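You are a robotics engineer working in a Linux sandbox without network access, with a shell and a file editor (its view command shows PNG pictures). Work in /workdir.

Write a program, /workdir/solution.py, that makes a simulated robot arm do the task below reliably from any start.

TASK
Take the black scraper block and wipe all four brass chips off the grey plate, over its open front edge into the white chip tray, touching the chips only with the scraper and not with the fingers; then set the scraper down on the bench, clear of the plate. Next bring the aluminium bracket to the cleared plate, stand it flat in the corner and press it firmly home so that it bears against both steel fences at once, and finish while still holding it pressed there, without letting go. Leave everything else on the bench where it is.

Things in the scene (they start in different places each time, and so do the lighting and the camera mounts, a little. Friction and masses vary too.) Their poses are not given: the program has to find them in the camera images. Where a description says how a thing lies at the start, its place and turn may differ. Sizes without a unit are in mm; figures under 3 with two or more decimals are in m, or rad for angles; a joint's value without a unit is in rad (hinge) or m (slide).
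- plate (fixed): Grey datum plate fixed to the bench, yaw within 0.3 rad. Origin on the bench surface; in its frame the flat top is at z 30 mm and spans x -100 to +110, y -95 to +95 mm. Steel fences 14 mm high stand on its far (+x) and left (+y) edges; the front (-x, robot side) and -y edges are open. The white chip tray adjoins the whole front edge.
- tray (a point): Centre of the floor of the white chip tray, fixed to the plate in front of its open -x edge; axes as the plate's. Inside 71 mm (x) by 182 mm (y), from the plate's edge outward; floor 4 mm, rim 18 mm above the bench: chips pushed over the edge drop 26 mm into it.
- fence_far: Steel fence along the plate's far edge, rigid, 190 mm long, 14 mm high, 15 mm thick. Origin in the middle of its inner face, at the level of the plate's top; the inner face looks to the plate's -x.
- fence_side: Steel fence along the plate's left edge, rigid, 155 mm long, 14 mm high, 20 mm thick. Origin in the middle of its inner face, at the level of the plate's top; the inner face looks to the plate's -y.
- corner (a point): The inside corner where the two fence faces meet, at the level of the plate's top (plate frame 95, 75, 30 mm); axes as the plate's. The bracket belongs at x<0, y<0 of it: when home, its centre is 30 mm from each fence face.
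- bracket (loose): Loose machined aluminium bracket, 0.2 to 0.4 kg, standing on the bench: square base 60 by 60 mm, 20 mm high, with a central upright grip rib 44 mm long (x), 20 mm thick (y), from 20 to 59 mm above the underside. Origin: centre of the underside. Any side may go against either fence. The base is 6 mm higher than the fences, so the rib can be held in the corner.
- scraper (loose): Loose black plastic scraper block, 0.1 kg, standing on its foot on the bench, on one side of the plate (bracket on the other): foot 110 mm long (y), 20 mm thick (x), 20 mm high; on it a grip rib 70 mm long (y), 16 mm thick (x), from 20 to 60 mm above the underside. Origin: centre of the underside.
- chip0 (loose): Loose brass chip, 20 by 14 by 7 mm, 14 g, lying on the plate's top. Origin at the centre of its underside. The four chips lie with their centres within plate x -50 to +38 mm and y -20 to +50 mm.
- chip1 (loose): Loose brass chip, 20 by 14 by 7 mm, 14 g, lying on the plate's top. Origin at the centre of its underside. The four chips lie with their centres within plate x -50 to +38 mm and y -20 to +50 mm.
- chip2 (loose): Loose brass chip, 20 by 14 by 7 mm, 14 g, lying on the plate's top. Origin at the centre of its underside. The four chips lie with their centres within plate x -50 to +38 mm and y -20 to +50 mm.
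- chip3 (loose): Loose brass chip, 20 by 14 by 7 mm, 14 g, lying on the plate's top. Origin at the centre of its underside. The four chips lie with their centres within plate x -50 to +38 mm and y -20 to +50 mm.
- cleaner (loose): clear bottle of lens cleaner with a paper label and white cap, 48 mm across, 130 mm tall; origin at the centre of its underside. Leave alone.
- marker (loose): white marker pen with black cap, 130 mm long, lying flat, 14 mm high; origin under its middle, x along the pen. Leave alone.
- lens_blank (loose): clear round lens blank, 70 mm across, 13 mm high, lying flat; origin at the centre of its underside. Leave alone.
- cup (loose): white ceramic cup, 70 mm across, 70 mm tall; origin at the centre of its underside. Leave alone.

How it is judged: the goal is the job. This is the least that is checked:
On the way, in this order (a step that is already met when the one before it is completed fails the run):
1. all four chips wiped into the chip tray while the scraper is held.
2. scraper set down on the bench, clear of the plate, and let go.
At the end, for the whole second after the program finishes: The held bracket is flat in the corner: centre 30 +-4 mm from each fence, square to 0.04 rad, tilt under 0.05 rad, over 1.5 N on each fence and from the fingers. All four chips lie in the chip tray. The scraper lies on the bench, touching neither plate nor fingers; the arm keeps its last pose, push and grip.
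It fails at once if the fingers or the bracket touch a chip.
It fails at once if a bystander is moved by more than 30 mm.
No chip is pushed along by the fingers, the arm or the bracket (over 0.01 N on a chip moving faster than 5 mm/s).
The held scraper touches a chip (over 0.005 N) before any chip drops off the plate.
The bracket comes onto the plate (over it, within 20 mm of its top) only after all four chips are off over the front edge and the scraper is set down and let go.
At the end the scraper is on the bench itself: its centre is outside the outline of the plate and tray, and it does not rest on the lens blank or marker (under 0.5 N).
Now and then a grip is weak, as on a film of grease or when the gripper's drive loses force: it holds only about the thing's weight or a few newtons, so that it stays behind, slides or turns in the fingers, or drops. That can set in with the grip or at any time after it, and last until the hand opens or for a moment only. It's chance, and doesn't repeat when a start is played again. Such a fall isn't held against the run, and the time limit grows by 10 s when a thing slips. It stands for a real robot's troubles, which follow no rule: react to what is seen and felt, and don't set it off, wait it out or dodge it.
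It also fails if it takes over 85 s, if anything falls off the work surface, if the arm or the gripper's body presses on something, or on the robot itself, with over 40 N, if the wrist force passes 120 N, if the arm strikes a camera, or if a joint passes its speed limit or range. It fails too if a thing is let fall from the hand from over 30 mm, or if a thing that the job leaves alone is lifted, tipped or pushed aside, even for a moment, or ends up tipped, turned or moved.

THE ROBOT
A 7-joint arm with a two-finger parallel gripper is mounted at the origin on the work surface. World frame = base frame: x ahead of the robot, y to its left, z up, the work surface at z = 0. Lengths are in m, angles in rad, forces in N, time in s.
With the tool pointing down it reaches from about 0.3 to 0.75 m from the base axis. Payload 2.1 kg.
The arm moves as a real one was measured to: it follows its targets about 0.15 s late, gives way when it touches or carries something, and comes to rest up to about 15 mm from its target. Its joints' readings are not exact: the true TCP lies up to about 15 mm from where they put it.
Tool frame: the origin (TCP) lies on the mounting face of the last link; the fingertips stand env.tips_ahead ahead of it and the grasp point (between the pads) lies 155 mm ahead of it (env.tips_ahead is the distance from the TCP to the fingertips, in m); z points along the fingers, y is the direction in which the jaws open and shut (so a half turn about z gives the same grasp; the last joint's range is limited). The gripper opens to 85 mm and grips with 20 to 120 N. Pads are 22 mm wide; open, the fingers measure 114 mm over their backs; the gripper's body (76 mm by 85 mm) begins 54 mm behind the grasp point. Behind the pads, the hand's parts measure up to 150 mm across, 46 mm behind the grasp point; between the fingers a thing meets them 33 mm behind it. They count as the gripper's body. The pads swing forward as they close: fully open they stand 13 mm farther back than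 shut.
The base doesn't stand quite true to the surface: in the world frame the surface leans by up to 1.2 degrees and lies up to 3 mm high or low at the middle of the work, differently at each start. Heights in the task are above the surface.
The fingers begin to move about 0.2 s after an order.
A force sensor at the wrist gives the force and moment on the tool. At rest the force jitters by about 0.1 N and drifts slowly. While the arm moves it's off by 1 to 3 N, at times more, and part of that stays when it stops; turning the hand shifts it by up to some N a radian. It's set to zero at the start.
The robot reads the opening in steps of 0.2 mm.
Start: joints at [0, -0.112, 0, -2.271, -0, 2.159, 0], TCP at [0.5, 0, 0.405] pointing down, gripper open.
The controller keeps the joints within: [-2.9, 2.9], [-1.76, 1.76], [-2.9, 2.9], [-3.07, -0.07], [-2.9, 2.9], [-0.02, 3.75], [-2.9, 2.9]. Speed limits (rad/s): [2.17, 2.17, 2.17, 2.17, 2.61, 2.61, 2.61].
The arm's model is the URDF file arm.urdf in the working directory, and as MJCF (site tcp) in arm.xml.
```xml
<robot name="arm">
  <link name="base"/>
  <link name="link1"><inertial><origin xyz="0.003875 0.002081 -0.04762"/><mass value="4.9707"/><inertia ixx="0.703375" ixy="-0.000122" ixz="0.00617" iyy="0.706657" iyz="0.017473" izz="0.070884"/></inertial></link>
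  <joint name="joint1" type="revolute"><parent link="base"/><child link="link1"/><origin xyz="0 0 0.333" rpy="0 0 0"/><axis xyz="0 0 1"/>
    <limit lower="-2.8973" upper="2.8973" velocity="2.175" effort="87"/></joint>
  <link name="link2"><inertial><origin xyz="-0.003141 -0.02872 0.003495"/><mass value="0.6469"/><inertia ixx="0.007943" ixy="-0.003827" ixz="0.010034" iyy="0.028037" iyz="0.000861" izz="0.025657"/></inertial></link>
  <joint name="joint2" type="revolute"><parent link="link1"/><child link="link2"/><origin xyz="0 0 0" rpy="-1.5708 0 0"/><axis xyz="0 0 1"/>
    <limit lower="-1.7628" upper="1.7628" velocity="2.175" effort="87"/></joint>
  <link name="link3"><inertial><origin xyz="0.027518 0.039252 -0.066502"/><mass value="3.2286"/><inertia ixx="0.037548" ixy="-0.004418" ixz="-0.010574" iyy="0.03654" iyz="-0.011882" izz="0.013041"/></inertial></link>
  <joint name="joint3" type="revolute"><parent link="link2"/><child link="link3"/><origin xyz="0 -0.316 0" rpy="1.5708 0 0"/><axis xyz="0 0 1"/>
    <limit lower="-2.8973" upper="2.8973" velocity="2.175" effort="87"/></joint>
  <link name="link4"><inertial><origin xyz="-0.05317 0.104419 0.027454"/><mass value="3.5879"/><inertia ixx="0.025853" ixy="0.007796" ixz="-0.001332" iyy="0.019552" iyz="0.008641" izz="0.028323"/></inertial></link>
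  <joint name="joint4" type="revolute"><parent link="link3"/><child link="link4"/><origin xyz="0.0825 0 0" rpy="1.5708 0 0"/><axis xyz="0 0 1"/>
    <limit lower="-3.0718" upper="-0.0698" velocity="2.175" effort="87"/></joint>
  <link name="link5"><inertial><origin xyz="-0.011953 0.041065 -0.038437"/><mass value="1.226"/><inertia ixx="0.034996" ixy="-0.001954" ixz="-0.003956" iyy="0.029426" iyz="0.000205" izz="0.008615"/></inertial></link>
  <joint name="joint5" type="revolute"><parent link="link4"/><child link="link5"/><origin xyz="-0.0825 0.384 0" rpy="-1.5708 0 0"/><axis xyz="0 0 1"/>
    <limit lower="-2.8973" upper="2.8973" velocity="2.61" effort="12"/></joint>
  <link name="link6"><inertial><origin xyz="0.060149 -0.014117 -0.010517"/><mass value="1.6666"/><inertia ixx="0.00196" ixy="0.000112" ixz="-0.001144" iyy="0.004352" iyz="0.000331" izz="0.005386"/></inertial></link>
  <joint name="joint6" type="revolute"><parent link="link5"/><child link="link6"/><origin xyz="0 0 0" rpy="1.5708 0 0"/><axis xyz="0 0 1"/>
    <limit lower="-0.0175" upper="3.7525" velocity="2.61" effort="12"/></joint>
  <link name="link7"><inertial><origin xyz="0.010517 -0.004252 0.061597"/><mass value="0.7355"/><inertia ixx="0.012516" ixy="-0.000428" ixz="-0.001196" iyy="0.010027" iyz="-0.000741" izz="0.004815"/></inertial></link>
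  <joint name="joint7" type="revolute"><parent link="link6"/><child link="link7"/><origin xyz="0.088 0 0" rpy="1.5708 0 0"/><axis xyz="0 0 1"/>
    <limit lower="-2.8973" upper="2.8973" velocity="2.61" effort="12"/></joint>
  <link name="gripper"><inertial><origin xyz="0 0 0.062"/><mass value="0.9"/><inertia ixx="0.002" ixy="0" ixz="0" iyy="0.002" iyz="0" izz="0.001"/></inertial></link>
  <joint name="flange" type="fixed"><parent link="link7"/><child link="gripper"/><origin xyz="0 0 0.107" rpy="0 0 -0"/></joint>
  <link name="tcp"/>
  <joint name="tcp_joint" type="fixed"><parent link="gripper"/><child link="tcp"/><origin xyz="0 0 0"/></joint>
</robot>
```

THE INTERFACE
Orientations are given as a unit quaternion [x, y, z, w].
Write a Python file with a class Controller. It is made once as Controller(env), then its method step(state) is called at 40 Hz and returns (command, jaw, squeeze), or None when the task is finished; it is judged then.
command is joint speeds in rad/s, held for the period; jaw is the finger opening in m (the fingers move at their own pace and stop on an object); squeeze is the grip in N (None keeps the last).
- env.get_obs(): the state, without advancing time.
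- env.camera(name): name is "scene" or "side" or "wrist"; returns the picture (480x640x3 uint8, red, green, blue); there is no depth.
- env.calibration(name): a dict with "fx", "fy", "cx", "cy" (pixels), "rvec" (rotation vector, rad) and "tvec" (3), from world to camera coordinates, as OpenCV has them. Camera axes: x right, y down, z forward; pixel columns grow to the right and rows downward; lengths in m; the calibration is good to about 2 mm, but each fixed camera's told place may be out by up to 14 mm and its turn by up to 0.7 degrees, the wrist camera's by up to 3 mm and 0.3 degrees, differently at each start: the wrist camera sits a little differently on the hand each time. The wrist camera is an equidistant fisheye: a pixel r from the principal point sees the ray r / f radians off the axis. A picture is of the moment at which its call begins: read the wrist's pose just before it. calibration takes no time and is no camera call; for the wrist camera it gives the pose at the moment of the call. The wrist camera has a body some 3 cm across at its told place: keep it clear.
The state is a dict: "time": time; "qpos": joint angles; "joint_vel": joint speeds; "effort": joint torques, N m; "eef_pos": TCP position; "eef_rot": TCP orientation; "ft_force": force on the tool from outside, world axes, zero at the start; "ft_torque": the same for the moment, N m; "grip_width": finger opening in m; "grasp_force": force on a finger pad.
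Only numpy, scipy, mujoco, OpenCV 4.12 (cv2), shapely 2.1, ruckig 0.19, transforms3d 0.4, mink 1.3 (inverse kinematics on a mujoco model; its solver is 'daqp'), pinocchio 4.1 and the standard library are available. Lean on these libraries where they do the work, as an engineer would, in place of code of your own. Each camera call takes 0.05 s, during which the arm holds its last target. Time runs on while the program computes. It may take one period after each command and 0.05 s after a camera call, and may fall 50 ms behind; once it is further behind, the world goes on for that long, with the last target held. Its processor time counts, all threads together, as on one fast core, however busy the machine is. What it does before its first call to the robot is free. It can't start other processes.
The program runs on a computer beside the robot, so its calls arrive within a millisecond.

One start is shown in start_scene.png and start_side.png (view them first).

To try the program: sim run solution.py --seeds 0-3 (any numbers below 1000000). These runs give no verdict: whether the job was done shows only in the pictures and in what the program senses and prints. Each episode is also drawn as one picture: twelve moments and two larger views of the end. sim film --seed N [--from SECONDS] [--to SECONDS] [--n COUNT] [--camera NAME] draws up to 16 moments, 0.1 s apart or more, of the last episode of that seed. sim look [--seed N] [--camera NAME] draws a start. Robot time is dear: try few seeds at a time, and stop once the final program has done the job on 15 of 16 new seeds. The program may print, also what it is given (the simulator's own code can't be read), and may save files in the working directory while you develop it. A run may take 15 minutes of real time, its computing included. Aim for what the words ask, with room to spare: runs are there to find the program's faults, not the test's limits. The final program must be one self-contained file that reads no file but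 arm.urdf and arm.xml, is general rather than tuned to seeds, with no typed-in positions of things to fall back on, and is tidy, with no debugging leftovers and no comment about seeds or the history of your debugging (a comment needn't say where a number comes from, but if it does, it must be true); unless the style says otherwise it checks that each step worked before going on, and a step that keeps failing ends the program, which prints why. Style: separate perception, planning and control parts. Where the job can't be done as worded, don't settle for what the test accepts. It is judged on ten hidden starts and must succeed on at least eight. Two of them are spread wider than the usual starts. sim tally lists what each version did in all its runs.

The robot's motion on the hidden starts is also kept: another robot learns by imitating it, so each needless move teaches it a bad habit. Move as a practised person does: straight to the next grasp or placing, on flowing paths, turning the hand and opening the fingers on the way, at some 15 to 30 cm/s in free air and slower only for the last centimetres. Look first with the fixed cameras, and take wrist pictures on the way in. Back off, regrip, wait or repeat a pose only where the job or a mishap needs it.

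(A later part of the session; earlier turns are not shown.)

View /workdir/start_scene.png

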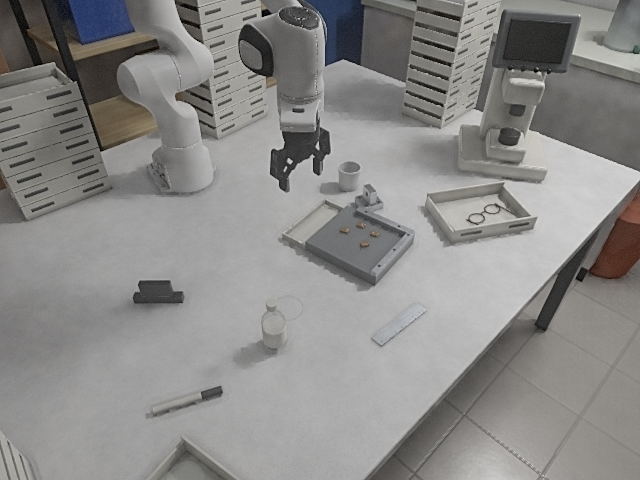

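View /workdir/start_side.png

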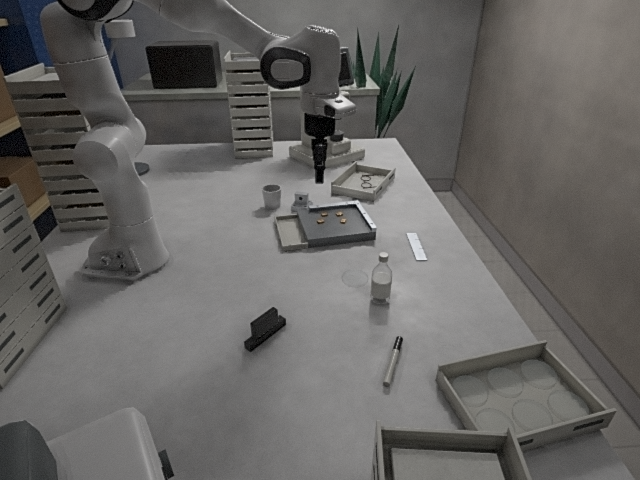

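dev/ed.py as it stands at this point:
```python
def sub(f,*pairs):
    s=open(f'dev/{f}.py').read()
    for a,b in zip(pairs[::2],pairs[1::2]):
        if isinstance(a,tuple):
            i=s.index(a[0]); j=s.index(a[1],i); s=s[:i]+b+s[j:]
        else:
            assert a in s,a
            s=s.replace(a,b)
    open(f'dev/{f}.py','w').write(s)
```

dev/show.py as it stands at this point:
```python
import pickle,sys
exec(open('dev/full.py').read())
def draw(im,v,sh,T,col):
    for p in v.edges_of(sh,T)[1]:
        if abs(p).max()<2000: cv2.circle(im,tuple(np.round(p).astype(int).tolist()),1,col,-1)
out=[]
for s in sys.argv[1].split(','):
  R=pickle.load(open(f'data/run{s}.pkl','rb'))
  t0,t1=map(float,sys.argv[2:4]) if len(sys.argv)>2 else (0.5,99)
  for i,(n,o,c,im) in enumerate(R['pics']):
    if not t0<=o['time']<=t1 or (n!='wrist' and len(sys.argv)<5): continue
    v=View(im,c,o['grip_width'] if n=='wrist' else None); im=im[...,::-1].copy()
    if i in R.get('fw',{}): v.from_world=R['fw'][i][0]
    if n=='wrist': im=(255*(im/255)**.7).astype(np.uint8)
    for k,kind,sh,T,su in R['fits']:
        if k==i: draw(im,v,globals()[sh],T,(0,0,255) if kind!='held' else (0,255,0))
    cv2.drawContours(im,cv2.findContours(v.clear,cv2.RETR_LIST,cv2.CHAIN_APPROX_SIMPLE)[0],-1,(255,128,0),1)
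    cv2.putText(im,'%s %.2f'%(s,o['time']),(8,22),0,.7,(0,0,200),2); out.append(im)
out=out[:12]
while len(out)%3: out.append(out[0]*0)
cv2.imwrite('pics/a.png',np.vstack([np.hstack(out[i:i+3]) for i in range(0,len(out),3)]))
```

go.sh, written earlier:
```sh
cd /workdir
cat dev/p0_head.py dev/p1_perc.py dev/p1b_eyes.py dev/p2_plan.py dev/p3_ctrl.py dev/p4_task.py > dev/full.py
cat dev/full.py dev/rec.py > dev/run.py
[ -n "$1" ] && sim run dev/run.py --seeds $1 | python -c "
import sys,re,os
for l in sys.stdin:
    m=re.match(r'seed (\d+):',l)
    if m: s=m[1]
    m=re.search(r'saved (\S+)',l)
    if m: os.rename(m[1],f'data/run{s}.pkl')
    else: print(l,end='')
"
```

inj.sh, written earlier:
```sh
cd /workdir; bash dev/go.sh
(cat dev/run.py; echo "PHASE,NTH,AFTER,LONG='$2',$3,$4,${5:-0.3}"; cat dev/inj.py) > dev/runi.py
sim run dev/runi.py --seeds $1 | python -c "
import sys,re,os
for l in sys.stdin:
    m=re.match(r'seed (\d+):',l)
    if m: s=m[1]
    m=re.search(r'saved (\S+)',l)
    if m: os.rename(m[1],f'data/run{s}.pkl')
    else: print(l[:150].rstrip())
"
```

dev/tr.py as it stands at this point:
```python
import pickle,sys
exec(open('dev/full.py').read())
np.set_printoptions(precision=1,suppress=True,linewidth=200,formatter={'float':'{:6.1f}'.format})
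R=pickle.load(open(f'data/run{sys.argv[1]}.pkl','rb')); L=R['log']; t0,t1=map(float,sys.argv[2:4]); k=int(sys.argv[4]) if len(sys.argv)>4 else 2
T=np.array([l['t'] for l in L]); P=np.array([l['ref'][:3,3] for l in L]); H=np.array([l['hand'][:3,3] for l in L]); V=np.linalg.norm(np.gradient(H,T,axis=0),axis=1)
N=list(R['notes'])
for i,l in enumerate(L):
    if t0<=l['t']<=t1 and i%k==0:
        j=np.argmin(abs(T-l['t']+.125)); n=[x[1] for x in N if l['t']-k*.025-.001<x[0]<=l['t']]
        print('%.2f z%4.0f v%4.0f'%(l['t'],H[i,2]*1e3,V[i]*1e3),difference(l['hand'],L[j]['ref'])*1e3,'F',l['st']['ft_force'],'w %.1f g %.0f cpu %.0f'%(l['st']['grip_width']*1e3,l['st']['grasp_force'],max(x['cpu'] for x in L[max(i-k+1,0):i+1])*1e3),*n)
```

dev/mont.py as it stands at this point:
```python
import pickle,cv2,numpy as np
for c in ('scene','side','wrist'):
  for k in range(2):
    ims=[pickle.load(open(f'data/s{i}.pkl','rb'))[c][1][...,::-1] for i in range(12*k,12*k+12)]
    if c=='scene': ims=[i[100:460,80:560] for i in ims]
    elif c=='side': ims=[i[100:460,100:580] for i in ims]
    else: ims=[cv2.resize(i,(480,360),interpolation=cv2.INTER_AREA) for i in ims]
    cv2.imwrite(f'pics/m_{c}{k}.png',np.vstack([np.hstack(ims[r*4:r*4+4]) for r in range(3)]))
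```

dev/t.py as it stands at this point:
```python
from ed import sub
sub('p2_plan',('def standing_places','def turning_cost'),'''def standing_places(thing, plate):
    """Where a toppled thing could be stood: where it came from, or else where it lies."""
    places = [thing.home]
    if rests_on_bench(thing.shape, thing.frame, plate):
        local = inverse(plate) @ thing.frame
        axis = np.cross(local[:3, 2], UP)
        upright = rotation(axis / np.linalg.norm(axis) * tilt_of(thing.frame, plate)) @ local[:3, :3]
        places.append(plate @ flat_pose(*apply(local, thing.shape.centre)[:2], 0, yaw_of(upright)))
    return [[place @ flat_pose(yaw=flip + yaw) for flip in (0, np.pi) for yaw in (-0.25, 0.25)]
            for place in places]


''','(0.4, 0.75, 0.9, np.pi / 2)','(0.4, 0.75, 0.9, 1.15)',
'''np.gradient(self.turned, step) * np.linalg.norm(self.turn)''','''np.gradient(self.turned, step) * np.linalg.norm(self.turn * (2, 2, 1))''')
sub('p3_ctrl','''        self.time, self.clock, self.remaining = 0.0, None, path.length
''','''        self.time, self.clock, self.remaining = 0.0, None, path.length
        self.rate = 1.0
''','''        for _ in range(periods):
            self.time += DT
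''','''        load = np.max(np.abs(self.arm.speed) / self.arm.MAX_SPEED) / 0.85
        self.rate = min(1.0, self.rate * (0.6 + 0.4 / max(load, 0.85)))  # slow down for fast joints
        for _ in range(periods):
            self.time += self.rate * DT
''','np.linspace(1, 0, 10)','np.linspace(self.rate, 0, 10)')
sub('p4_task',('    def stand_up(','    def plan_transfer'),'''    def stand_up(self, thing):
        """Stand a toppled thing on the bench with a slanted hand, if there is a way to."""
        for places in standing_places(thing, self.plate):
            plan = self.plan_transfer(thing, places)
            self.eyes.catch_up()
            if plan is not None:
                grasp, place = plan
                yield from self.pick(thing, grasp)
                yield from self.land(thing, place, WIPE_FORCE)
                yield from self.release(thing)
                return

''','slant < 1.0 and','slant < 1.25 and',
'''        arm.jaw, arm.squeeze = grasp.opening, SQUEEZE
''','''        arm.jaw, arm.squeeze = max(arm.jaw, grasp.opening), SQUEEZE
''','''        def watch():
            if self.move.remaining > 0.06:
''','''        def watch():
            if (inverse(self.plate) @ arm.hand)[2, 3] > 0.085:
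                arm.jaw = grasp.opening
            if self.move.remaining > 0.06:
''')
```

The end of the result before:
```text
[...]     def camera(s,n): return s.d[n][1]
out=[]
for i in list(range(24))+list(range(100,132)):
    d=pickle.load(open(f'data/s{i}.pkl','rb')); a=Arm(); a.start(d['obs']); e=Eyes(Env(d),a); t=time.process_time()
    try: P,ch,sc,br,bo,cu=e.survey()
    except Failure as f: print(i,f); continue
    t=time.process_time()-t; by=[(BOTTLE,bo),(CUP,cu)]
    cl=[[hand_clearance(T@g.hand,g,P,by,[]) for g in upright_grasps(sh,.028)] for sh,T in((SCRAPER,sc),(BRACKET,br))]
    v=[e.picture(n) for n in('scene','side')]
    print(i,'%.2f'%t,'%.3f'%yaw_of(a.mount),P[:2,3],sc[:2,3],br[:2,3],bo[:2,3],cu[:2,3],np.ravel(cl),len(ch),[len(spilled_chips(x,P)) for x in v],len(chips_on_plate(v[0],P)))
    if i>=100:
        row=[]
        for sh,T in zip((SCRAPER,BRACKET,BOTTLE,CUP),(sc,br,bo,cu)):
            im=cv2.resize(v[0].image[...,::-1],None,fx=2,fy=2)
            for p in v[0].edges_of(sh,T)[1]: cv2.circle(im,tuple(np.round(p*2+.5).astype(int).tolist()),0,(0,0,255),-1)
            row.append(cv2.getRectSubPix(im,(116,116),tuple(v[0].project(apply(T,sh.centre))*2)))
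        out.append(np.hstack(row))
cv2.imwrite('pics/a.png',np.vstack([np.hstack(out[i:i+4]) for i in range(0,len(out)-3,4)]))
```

```bash
cd /workdir; cat > dev/mc.py <<'E'
import pickle,time,os
exec(open('dev/full.py').read())
np.set_printoptions(precision=2,suppress=True,linewidth=200)
class Env:
    def __init__(s,d): s.d=d
    def get_obs(s): return s.d['obs']
    def calibration(s,n): return s.d[n][0]
    def camera(s,n): return s.d[n][1]
rng=np.random.default_rng(0); res={}
cache=pickle.load(open('data/sv.pkl','rb')) if os.path.exists('data/sv.pkl') else {}
for i in range(24):
    d=pickle.load(open(f'data/s{i}.pkl','rb')); a=Arm(); a.start(d['obs']); e=Eyes(Env(d),a)
    if i not in cache: cache[i]=e.survey()
    P,ch,sc,br,bo,cu=cache[i]; j=Job(e,a); j.plate=P; j.bystanders=[(BOTTLE,bo),(CUP,cu)]; j.nearby_chips=ch
    for name,sh,home,tip in(('s',SCRAPER,sc,.029),('b',BRACKET,br,.027)):
      for k in range(3):
        th=Thing(name,sh,home,tip,1); th.home=home; L=inverse(P)@home
        u=rng.uniform(0,.6); xy=L[:2,3]*(1-u)+u*np.array([.07,.02])+rng.normal(0,.02,2); yaw=wrap(yaw_of(L),np.pi)*(1-u)+rng.normal(0,.2)+np.pi*rng.integers(2)
        turn=rotation((0,1.62,0)) if name=='s' else rotation([(2.04,0,0),(0,1.7,0),(1.57,0,0)][k])
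        rest=pose(-turn@sh.centre,turn); rest[2,3]-=apply(rest,sh.corners)[:,2].min()
        th.frame=P@flat_pose(*xy,0,yaw)@rest
        if not rests_on_bench(SCRAPER if name=='s' else BRACKET,th.frame,P) and over_plate(apply(inverse(P)@th.frame,sh.corners),.008,TRAY_FRONT).any(): continue
        g=min(th.grasps[:2],key=lambda g:j.turning([home@g.hand]))
        a.reference=a.hand=P@flat_pose(*xy)@hand_down(.18,yaw_of(L@g.hand))
        h0=a.tool@a.mount; a.kinematics.update(np.array(d['obs']['qpos']))
        for s in np.linspace(0,1,12): q=a._solve(a.kinematics,displaced(h0,s*difference(a.reference,h0)))
        a.state=dict(d['obs'],qpos=q); t=time.time()
        r=[j.plan_transfer(th,p) is not None for p in standing_places(th,P)]
        res.setdefault(name if name=='s' else f'b{k}',[]).append((r[0],any(r),time.time()-t))
        a.state=d['obs']; a.hand=h0
pickle.dump(cache,open('data/sv.pkl','wb'))
for k,v in res.items(): print(k,len(v),np.mean(v,0))
E
python dev/mc.py
```

```text
s 52 [0.48 0.62 0.09]
b0 20 [0.7  0.75 0.04]
b1 20 [0.7 0.7 0.1]
b2 18 [0.89 0.89 0.06]
```

```bash
cd /workdir; python - <<'E'
s=open('dev/mc.py').read()
s=s.replace("        a.state=d['obs']; a.hand=h0","""        if name=='s' and not any(r):
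            o=[]
            for g in slanted_grasps(sh):
                h=th.frame@g.hand; sl=np.pi-tilt_of(h,P)
                if sl<1.25: o.append('%.1f:%+.0f%s'%(sl,1e3*hand_clearance(h,g,P,j.bystanders,ch),'R' if a.can_reach([h]) else '-'))
            c=th.frame[:2,3]; print(i,c,'rib out %.2f'%(th.frame[:2,2]@c/np.linalg.norm(c)),*o)
        a.state=d['obs']; a.hand=h0""")
exec(s)
E
```

```text
0 [ 0.54 -0.06] rib out 0.98 1.2:-23- 0.9:-7- 0.7:+0R 0.5:+4R 1.2:-34R 0.9:-7- 0.7:+0- 0.5:+4-
1 [ 0.58 -0.24] rib out 0.93 1.2:-50- 0.9:-60- 0.7:-48- 0.5:-22R 1.2:-50- 0.9:-60- 0.7:-48- 0.5:-30-
2 [ 0.57 -0.16] rib out -1.00 1.2:-3- 0.9:+4- 0.7:+5- 0.5:+7R 1.2:-34- 0.9:+4- 0.7:+5- 0.5:+7R
2 [ 0.46 -0.24] rib out 0.90 1.2:-67- 0.9:-48R 0.7:-19R 0.5:+7R 1.2:-67- 0.9:-48- 0.7:-19- 0.5:+7-
2 [ 0.58 -0.11] rib out -0.99 1.2:-3- 0.9:+4- 0.7:+5- 0.5:+7R 1.2:-34- 0.9:+4- 0.7:+5- 0.5:+7-
3 [ 0.63 -0.37] rib out 0.96 1.2:-3- 0.9:+4- 0.7:+5- 0.5:+7- 1.2:-34- 0.9:+4- 0.7:+5- 0.5:+7-
4 [ 0.51 -0.19] rib out 1.00 1.2:-60- 0.9:-49- 0.7:-25R 0.5:+7R 1.2:-60- 0.9:-49- 0.7:-25- 0.5:+1-
5 [0.34 0.41] rib out 0.18 1.2:-3R 0.9:+0R 0.7:+0R 0.5:+0R 1.2:-34R 0.9:+0R 0.7:+0R 0.5:+0R
9 [0.57 0.24] rib out -1.00 1.2:-3- 0.9:+1- 0.7:+5- 0.5:+1R 1.2:-34- 0.9:+1- 0.7:+5- 0.5:+1R
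12 [ 0.51 -0.11] rib out -0.99 1.2:-3- 0.9:+4- 0.7:+5- 0.5:+7R 1.2:-34- 0.9:+4- 0.7:+5- 0.5:+7-
13 [ 0.49 -0.12] rib out 1.00 1.2:-53R 0.9:-37R 0.7:-9R 0.5:+7R 1.2:-53- 0.9:-37- 0.7:-9- 0.5:+7-
13 [ 0.47 -0.1 ] rib out 1.00 1.2:-45R 0.9:-22R 0.7:+5R 0.5:+7R 1.2:-45- 0.9:-22- 0.7:+5- 0.5:+7-
15 [0.48 0.28] rib out -0.71 1.2:-50R 0.9:-48R 0.7:-38R 0.5:-24R 1.2:-50- 0.9:-48R 0.7:-38R 0.5:-24R
17 [0.54 0.27] rib out -0.75 1.2:-60- 0.9:-12- 0.7:-2- 0.5:+7- 1.2:-60- 0.9:-30R 0.7:-30R 0.5:-4R
18 [0.51 0.33] rib out 0.95 1.2:-3- 0.9:+4- 0.7:+5- 0.5:+7R 1.2:-34- 0.9:+4- 0.7:+5- 0.5:+7-
20 [0.54 0.26] rib out 0.96 1.2:-3- 0.9:+4- 0.7:+5R 0.5:+7R 1.2:-34- 0.9:+4- 0.7:+5- 0.5:+7-
20 [0.59 0.31] rib out -0.99 1.2:-65- 0.9:+4- 0.7:+5- 0.5:+7- 1.2:-65- 0.9:+4- 0.7:+5R 0.5:+7R
22 [0.6  0.33] rib out 0.91 1.2:-3- 0.9:+4- 0.7:+5- 0.5:+7- 1.2:-34- 0.9:+4- 0.7:+5- 0.5:+7-
22 [0.63 0.33] rib out 1.00 1.2:-3- 0.9:+4- 0.7:+5- 0.5:+7- 1.2:-34- 0.9:+4- 0.7:+5- 0.5:+7-
23 [ 0.57 -0.24] rib out 0.93 1.2:-38- 0.9:-44R 0.7:-45- 0.5:-19R 1.2:-38- 0.9:-44- 0.7:-45- 0.5:-21-
s 52 [0.5  0.62 0.08]
b0 20 [0.7  0.75 0.04]
b1 20 [0.7  0.7  0.09]
b2 18 [0.89 0.89 0.05]
```

```bash
cd /workdir; cat > dev/t.py <<'E'
from ed import sub
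sub('p2_plan',('def standing_places','def turning_cost'),'''def places_at_home(thing, _):
    """Upright poses for a toppled thing where it came from."""
    return [thing.home @ flat_pose(yaw=flip + yaw) for flip in (0, np.pi) for yaw in (-0.25, 0.25)]


def places_on_the_spot(thing, plate, yaws=(-2.8, 0, 2.8), upright=True):
    """Poses for a toppled thing where it lies, if that is on the bench."""
    if not rests_on_bench(thing.shape, thing.frame, plate):
        return []
    local = inverse(plate) @ thing.frame
    middle = flat_pose(*apply(local, thing.shape.centre)[:2])
    rest = inverse(middle) @ local
    if upright:
        axis = np.cross(local[:3, 2], UP)
        lift = rotation(axis / np.linalg.norm(axis) * tilt_of(thing.frame, plate))
        rest = flat_pose(yaw=yaw_of(lift @ local[:3, :3]))
    return [plate @ middle @ flat_pose(yaw=yaw) @ rest for yaw in yaws]


def places_across(thing, plate):
    """Poses in which a toppled thing lies on the same spot, but turned."""
    return places_on_the_spot(thing, plate, (-1.4, 1.4), upright=False)


''','(0.4, 0.75, 0.9, 1.15)','(0.4, 0.75, 0.9, 1.15, np.pi / 2)')
sub('p4_task',('    def stand_up(','    def plan_transfer'),'''    def stand_up(self, thing):
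        """Stand a toppled thing on the bench with a slanted hand, if there is a way to. Where the
        hand cannot get at it so, it is first laid another way round."""
        for places in (places_at_home, places_on_the_spot, places_across, places_at_home, places_on_the_spot):
            plan = self.plan_transfer(thing, places(thing, self.plate))
            self.eyes.catch_up()
            if plan is not None:
                grasp, place = plan
                yield from self.pick(thing, grasp)
                yield from self.land(thing, place, WIPE_FORCE)
                yield from self.release(thing)
            if not self.toppled(thing):
                return

''')
s=open('dev/mc.py').read()
s=s.replace("r=[j.plan_transfer(th,p) is not None for p in standing_places(th,P)]","""r=[j.plan_transfer(th,p(th,P)) is not None for p in (places_at_home,places_on_the_spot)]
        pl=None if any(r) else j.plan_transfer(th,places_across(th,P))
        if pl:
            for hh in (th.frame@pl[0].hand,pl[1]@pl[0].hand):
                for s in np.linspace(0,1,12): q=a._solve(a.kinematics,displaced(a.reference,s*difference(hh,a.reference)))
                a.reference=a.hand=hh
            th.frame=pl[1]; a.state=dict(d['obs'],qpos=q)
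            r+=[j.plan_transfer(th,p(th,P)) is not None for p in (places_at_home,places_on_the_spot)]""")
open('dev/mc.py','w').write(s)
E
python dev/t.py; bash dev/go.sh; python dev/mc.py
```

```text
s 52 [0.5  0.94 0.11]
b0 20 [0.7  0.85 0.06]
b1 20 [0.7  1.   0.12]
b2 18 [0.89 1.   0.05]
```

```bash
cd /workdir; bash dev/inj.sh 4,8,6 carry 0 0.6 | grep -v -e ' locate' -e ' held' -e drawn -e printed
```

```text
seed 4: stopped at 8.42 s: the force at the wrist passed 120 N (8.42 s, 1.22 s of it while the program computed)
  peaks (forces smoothed over 0.04 s; joint_speed as a share of its limit): {'wrist_N': 121.9, 'joint_speed': 0.94}
    1.01 pick
    3.36 close
    3.56 carry
    INJECT 4.1833 [ 469.6 -369.3  106.9]
    Trouble wiping the plate: the grip on the scraper gave way.
    4.41 mishap
    Trouble wiping the plate: the scraper slipped out of the fingers.
    4.76 mishap
    5.01 find
       6.03 fallen  sup 0.92 [  74.5 -431.4    7.1   82.9 1630.7  -78.9  750.7]
    6.44 pick
seed 8: ran (20.26 s, 1.61 s of it while the program computed)
  peaks (forces smoothed over 0.04 s; joint_speed as a share of its limit): {'wrist_N': 67.28, 'joint_speed': 0.87}
    0.89 pick
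    3.22 close
    3.42 carry
    INJECT 4.0417 [490.9 314.6 100.6]
    Trouble wiping the plate: the grip on the scraper gave way.
    4.27 mishap
    Trouble wiping the plate: the scraper slipped out of the fingers.
    4.62 mishap
    4.87 find
       5.89 fallen  sup 0.90 [   -7.1   201.9    10.5  2261.3    67.8 -2106.7   664.8]
    6.38 pick
    9.08 close
    9.26 carry
    13.96 touch 0.43399926613785333
    13.96 open
    14.26 pick
    Trouble wiping the plate: the fingers ran into something at the scraper.
    16.91 mishap
    17.16 find
       18.38 fallen  sup 0.55 [-134.2  225.6   26.1  673.8 1527.2 -145.6  474.8]
    Stopped: the scraper has toppled where the hand cannot stand it up.
seed 6: ran (20.0 s, 1.57 s of it while the program computed)
  peaks (forces smoothed over 0.04 s; joint_speed as a share of its limit): {'wrist_N': 12.86, 'joint_speed': 0.71}
    0.88 pick
    3.55 close
    3.75 carry
    INJECT 4.375 [553.6 464.5 107. ]
    Trouble wiping the plate: the grip on the scraper gave way.
    4.60 mishap
    Trouble wiping the plate: the scraper slipped out of the fingers.
    4.95 mishap
    5.20 find
       6.22 fallen  sup 0.86 [  -56.8   355.9    12.2  2236.1    43.2 -2135.2   709.3]
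    6.74 pick
    8.97 close
    9.14 carry
    Trouble wiping the plate: the grip on the scraper gave way.
    9.42 mishap
    Trouble wiping the plate: the scraper slipped out of the fingers.
    9.67 mishap
    9.92 find
       11.29 fallen  sup 0.97 [  -55.9   357.2    13.8  2263.1    59.9 -2111.6   757.8]
    11.72 pick
    13.05 close
    13.22 carry
    15.45 touch -2.407576598016952
    15.45 open
    15.75 pick
    18.15 close
    18.32 carry
    Stopped: wiping the plate keeps failing: the grip on the scraper gave way.
3 run
```

```bash
cd /workdir; sim film --seed 4 --from 6.5 --to 8.4 --n 8 --camera side;  sim film --seed 8 --from 13 --to 17.5 --n 16 --camera scene; python dev/show.py 8,6 13 19; python - <<'E'
import pickle,numpy as np
np.set_printoptions(precision=2,suppress=True,linewidth=200)
R=pickle.load(open(f'data/run8.pkl','rb'))
for l in R['log'][::4]:
    if 12<l['t']<17.3: print('%.2f'%l['t'],np.array(l['st']['qpos']),l['hand'][:3,3]*1e3,(l['ref']-l['hand'])[:3,3]*1e3,l['ex'],'%.0f %.0f'%(l['jaw']*1e3,l['st']['grip_width']*1e3))
R=pickle.load(open(f'data/run6.pkl','rb'))
for l in R['log'][::2]:
    if 8.9<l['t']<9.8 or 18<l['t']: print('%.2f'%l['t'],l['hand'][:3,3]*1e3,l['ex'],'%.0f %.1f %.0f'%(l['jaw']*1e3,l['st']['grip_width']*1e3,l['st']['grasp_force']))
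E
```

```text
picture: /workdir/pics/part_5_4.png
picture: /workdir/pics/part_6_8.png
12.08 [ 0.59  0.24  0.   -2.51 -1.85  2.4   0.29] [477.92 190.46  74.35] [ 0.27 -0.    1.06] [0. 0. 0.] 0 67
12.18 [ 0.6   0.25  0.   -2.52 -1.88  2.37  0.25] [478.12 190.54  74.82] [ 0.08 -0.09  1.22] [0. 0. 0.] 0 67
12.28 [ 0.61  0.25 -0.   -2.53 -1.92  2.35  0.21] [478.18 190.62  75.46] [ 0.03 -0.17  1.22] [0. 0. 0.] 0 67
12.38 [ 0.62  0.25 -0.   -2.54 -1.96  2.32  0.16] [478.19 190.61  76.39] [ 0.04 -0.17  0.94] [0. 0. 0.] 0 67
12.48 [ 0.63  0.25 -0.   -2.55 -2.    2.3   0.12] [478.15 190.49  77.46] [ 0.1  -0.05  0.57] [0. 0. 0.] 0 67
12.58 [ 0.63  0.25 -0.   -2.56 -2.04  2.28  0.07] [478.08 190.37  78.45] [0.19 0.06 0.31] [0. 0. 0.] 0 67
12.68 [ 0.63  0.25 -0.01 -2.57 -2.08  2.26  0.03] [478.03 190.29  79.28] [0.26 0.14 0.27] [0. 0. 0.] 0 67
12.78 [ 0.64  0.25 -0.01 -2.58 -2.12  2.25 -0.02] [478.03 190.28  80.02] [0.27 0.14 0.41] [0. 0. 0.] 0 67
12.88 [ 0.64  0.25 -0.01 -2.59 -2.16  2.23 -0.07] [478.13 190.2   80.62] [0.2  0.2  0.81] [0. 0. 0.] 0 67
12.98 [ 0.64  0.25 -0.01 -2.61 -2.21  2.22 -0.12] [478.31 190.24  81.13] [0.05 0.15 1.57] [0. 0. 0.] 0 67
13.08 [ 0.64  0.25 -0.01 -2.62 -2.26  2.2  -0.17] [478.49 190.58  81.57] [-0.06 -0.23  3.46] [0. 0. 0.] 0 67
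13.18 [ 0.64  0.25 -0.02 -2.63 -2.31  2.19 -0.22] [478.65 191.24  82.45] [ 0.06 -1.06  4.83] [0. 0. 0.] 0 67
13.28 [ 0.63  0.24 -0.02 -2.63 -2.33  2.19 -0.25] [479.83 191.52  85.79] [-0.98 -1.46 -6.89] [ 0.05 -0.53 -0.97] 0 67
13.38 [ 0.63  0.25 -0.02 -2.63 -2.33  2.19 -0.25] [480.01 190.98  82.67] [ -1.11  -1.02 -15.5 ] [-1.02 -1.77 -2.6 ] 0 67
13.48 [ 0.62  0.28 -0.01 -2.63 -2.34  2.17 -0.23] [478.64 189.15  72.75] [  0.28   0.76 -14.49] [-0.32 -0.5  -1.96] 0 67
13.58 [ 0.62  0.31 -0.01 -2.62 -2.35  2.15 -0.2 ] [477.88 188.36  62.97] [  1.06   1.51 -10.48] [-1.46  0.17 -1.12] 0 67
13.68 [ 0.62  0.34 -0.   -2.61 -2.36  2.14 -0.19] [477.79 188.77  55.38] [ 1.15  1.07 -7.15] [-1.09 -0.8  -1.32] 0 67
13.78 [ 0.62  0.36 -0.   -2.6  -2.36  2.13 -0.18] [478.16 189.57  49.3 ] [ 0.79  0.25 -5.09] [-0.14 -0.17 -0.41] 0 67
13.88 [ 0.62  0.38  0.   -2.59 -2.36  2.12 -0.17] [478.84 189.85  43.98] [ 0.12 -0.06 -3.76] [-0.54  0.27 -0.69] 0 67
13.98 [ 0.62  0.39  0.   -2.59 -2.36  2.11 -0.16] [480.43 189.68  40.85] [-1.47  0.12 -0.05] [ 0.67  0.45 -3.96] 85 67
14.08 [ 0.62  0.4   0.   -2.58 -2.37  2.1  -0.15] [481.77 189.82  40.34] [-2.81 -0.02  0.47] [ 1.17  1.01 -7.69] 85 67
14.18 [ 0.62  0.4   0.   -2.58 -2.37  2.1  -0.15] [481.82 189.93  40.54] [-2.86 -0.14  0.26] [ 0.12  0.71 -3.5 ] 85 70
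14.28 [ 0.62  0.4   0.   -2.58 -2.37  2.11 -0.15] [480.33 189.59  39.22] [-1.38  0.21  1.82] [0. 0. 0.] 85 83
14.38 [ 0.62  0.4   0.   -2.59 -2.37  2.11 -0.16] [479.15 189.41  38.31] [-0.2   0.41  6.13] [0. 0. 0.] 85 85
14.48 [ 0.62  0.39  0.   -2.59 -2.37  2.12 -0.16] [478.77 190.17  40.68] [ 0.15 -0.28 14.84] [0. 0. 0.] 85 85
14.58 [ 0.62  0.36  0.   -2.6  -2.36  2.13 -0.18] [478.59 192.13  50.66] [ 0.31 -2.14 20.98] [0. 0. 0.] 85 85
14.73 [ 0.62  0.28 -0.   -2.63 -2.34  2.17 -0.23] [478.7  192.92  74.68] [ 0.57 -2.38 11.39] [0. 0. 0.] 85 85
14.83 [ 0.6   0.23 -0.01 -2.64 -2.36  2.22 -0.28] [480.08 191.34  85.49] [-0.55 -0.48  5.09] [0. 0. 0.] 85 85
14.93 [ 0.57  0.19 -0.02 -2.63 -2.42  2.33 -0.36] [478.18 191.94  87.37] [ 1.58 -0.93  6.85] [0. 0. 0.] 39 85
15.03 [ 0.53  0.16 -0.03 -2.62 -2.48  2.44 -0.43] [478.1  191.2   91.48] [ 1.85 -0.13  6.01] [0. 0. 0.] 39 85
15.13 [ 0.49  0.13 -0.03 -2.6  -2.54  2.55 -0.5 ] [478.82 190.3   96.59] [1.34 0.78 3.93] [0. 0. 0.] 39 85
15.23 [ 0.45  0.11 -0.03 -2.58 -2.58  2.65 -0.55] [479.05 189.84 100.91] [1.33 1.25 2.48] [0. 0. 0.] 39 73
15.33 [ 0.43  0.11 -0.03 -2.54 -2.63  2.74 -0.61] [479.03 189.77 103.99] [1.59 1.31 2.15] [0. 0. 0.] 39 59
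15.43 [ 0.4   0.11 -0.03 -2.51 -2.66  2.84 -0.67] [479.16 190.   106.93] [1.72 1.06 1.88] [0. 0. 0.] 39 43
15.53 [ 0.38  0.11 -0.03 -2.46 -2.69  2.93 -0.73] [479.45 190.36 110.29] [1.73 0.68 1.14] [0. 0. 0.] 39 39
15.63 [ 0.36  0.13 -0.03 -2.41 -2.7   3.03 -0.8 ] [480.09 190.73 113.06] [1.44 0.27 0.95] [0. 0. 0.] 39 39
15.73 [ 0.35  0.15 -0.04 -2.36 -2.69  3.12 -0.89] [480.74 190.64 115.05] [1.18 0.33 1.54] [0. 0. 0.] 39 39
15.83 [ 0.38  0.17 -0.1  -2.31 -2.63  3.22 -1.03] [480.89 190.29 116.44] [1.46 0.63 2.6 ] [0. 0. 0.] 39 39
15.93 [ 0.49  0.21 -0.23 -2.25 -2.6   3.33 -1.13] [482.51 189.79 117.82] [0.38 1.07 3.83] [0. 0. 0.] 39 39
16.03 [ 0.55  0.25 -0.29 -2.17 -2.7   3.43 -1.07] [485.56 185.74 121.24] [-2.    5.05  3.06] [0. 0. 0.] 39 39
16.13 [ 0.55  0.29 -0.26 -2.1  -2.81  3.52 -1.  ] [483.15 189.45 123.41] [1.25 1.25 3.6 ] [0. 0. 0.] 39 39
16.23 [ 0.58  0.33 -0.29 -2.02 -2.82  3.61 -1.03] [483.38 195.09 126.02] [ 2.14 -4.53  3.76] [0. 0. 0.] 39 39
16.33 [ 0.6   0.37 -0.32 -1.96 -2.82  3.66 -1.09] [492.14 195.61 126.51] [-4.87 -5.27  5.95] [0. 0. 0.] 39 39
16.43 [ 0.59  0.4  -0.32 -1.96 -2.82  3.66 -1.16] [488.15 191.46 113.42] [ 1.74 -1.48 18.02] [0. 0. 0.] 39 39
16.53 [ 0.59  0.43 -0.32 -1.97 -2.82  3.66 -1.24] [479.14 184.97  94.34] [11.92  4.83 32.93] [0. 0. 0.] 39 39
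16.63 [ 0.59  0.47 -0.32 -1.97 -2.82  3.66 -1.31] [469.91 179.51  75.11] [22.05 10.13 45.63] [0. 0. 0.] 39 39
16.73 [ 0.6   0.47 -0.33 -1.96 -2.82  3.67 -1.38] [469.98 178.5   75.4 ] [22.8  10.95 32.68] [0. 0. 0.] 39 39
16.88 [ 0.6   0.47 -0.33 -1.96 -2.82  3.68 -1.42] [470.8  177.7   74.77] [21.86  9.19  5.5 ] [ 2.46  2.33 -2.87] 39 39
16.98 [ 0.59  0.49 -0.33 -1.94 -2.82  3.68 -1.42] [476.67 176.76  74.65] [16.02 10.06 -6.02] [  1.41   4.31 -23.65] 39 39
17.08 [ 0.58  0.5  -0.32 -1.92 -2.82  3.67 -1.42] [485.3  176.05  73.34] [ 7.39 10.74 -8.83] [ -5.37   5.7  -25.37] 39 39
17.18 [ 0.57  0.52 -0.31 -1.92 -2.82  3.64 -1.42] [487.15 174.96  60.89] [ 5.54 11.82  3.58] [-10.36  -0.54  11.97] 70 39
17.28 [ 0.56  0.56 -0.28 -1.92 -2.82  3.66 -1.42] [471.83 177.18  42.89] [20.86  9.63 24.99] [ -9.07   5.76 -11.47] 70 39
8.94 [528.85 338.33  32.13] [1.01 0.06 0.18] 0 84.9 0
8.99 [528.77 338.25  31.38] [ 0.54 -0.04  0.16] 0 84.9 0
9.04 [528.66 338.06  30.91] [ 0.3  -0.24 -0.28] 0 79.4 0
9.09 [528.54 337.9   30.51] [ 0.36 -0.07 -0.23] 0 72.8 0
9.19 [530.63 339.28  33.22] [0. 0. 0.] 0 67.0 93
9.24 [530.43 339.15  32.56] [0. 0. 0.] 0 67.0 89
9.29 [530.01 338.88  31.38] [0. 0. 0.] 0 67.0 90
9.34 [530.25 339.01  31.58] [0. 0. 0.] 0 67.0 89
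9.39 [530.29 339.06  31.71] [0. 0. 0.] 0 68.9 31
9.44 [530.65 339.26  32.58] [-0.11  0.01  1.91] 0 69.5 13
9.49 [531.25 339.67  35.31] [-0.08 -0.41  2.5 ] 0 69.5 11
9.54 [531.66 339.87  40.12] [ 0.18 -0.32  2.08] 0 69.5 4
9.59 [532.06 340.05  45.75] [-0.14 -0.43  0.23] 0 63.1 0
9.64 [532.22 340.08  50.65] [-0.28 -0.29 -0.53] 0 55.9 0
9.69 [532.19 340.03  54.34] [-0.21 -0.18 -0.25] 85 48.3 0
9.74 [532.08 339.94  56.71] [ 0.04  0.06 -0.54] 85 40.7 0
9.79 [531.8  339.82  58.  ] [-0.13 -0.06 -0.61] 85 32.7 0
18.02 [532.97 320.31  29.76] [-0.61  0.03 -1.79] 0 84.9 0
18.07 [533.3  320.52  27.32] [-1.01 -0.23 -1.8 ] 0 84.9 0
18.12 [533.49 320.73  25.6 ] [-1.18  0.09 -1.64] 0 84.9 0
18.18 [533.65 320.8   24.67] [-1.17  0.   -1.53] 0 84.9 0
18.23 [533.67 320.75  24.3 ] [-0.92 -0.13 -1.71] 0 79.4 0
18.27 [533.72 320.62  24.24] [-0.83 -0.28 -1.82] 0 72.8 0
18.38 [534.43 320.74  25.25] [0. 0. 0.] 0 67.6 91
18.43 [534.48 320.46  25.04] [0. 0. 0.] 0 67.6 90
18.48 [534.48 320.33  24.92] [0. 0. 0.] 0 67.6 90
18.52 [534.51 320.31  24.94] [0. 0. 0.] 0 67.6 90
18.57 [534.69 320.39  25.35] [0. 0. 0.] 0 69.2 30
```

View /workdir/pics/part_5_4.png

View /workdir/pics/part_6_8.png

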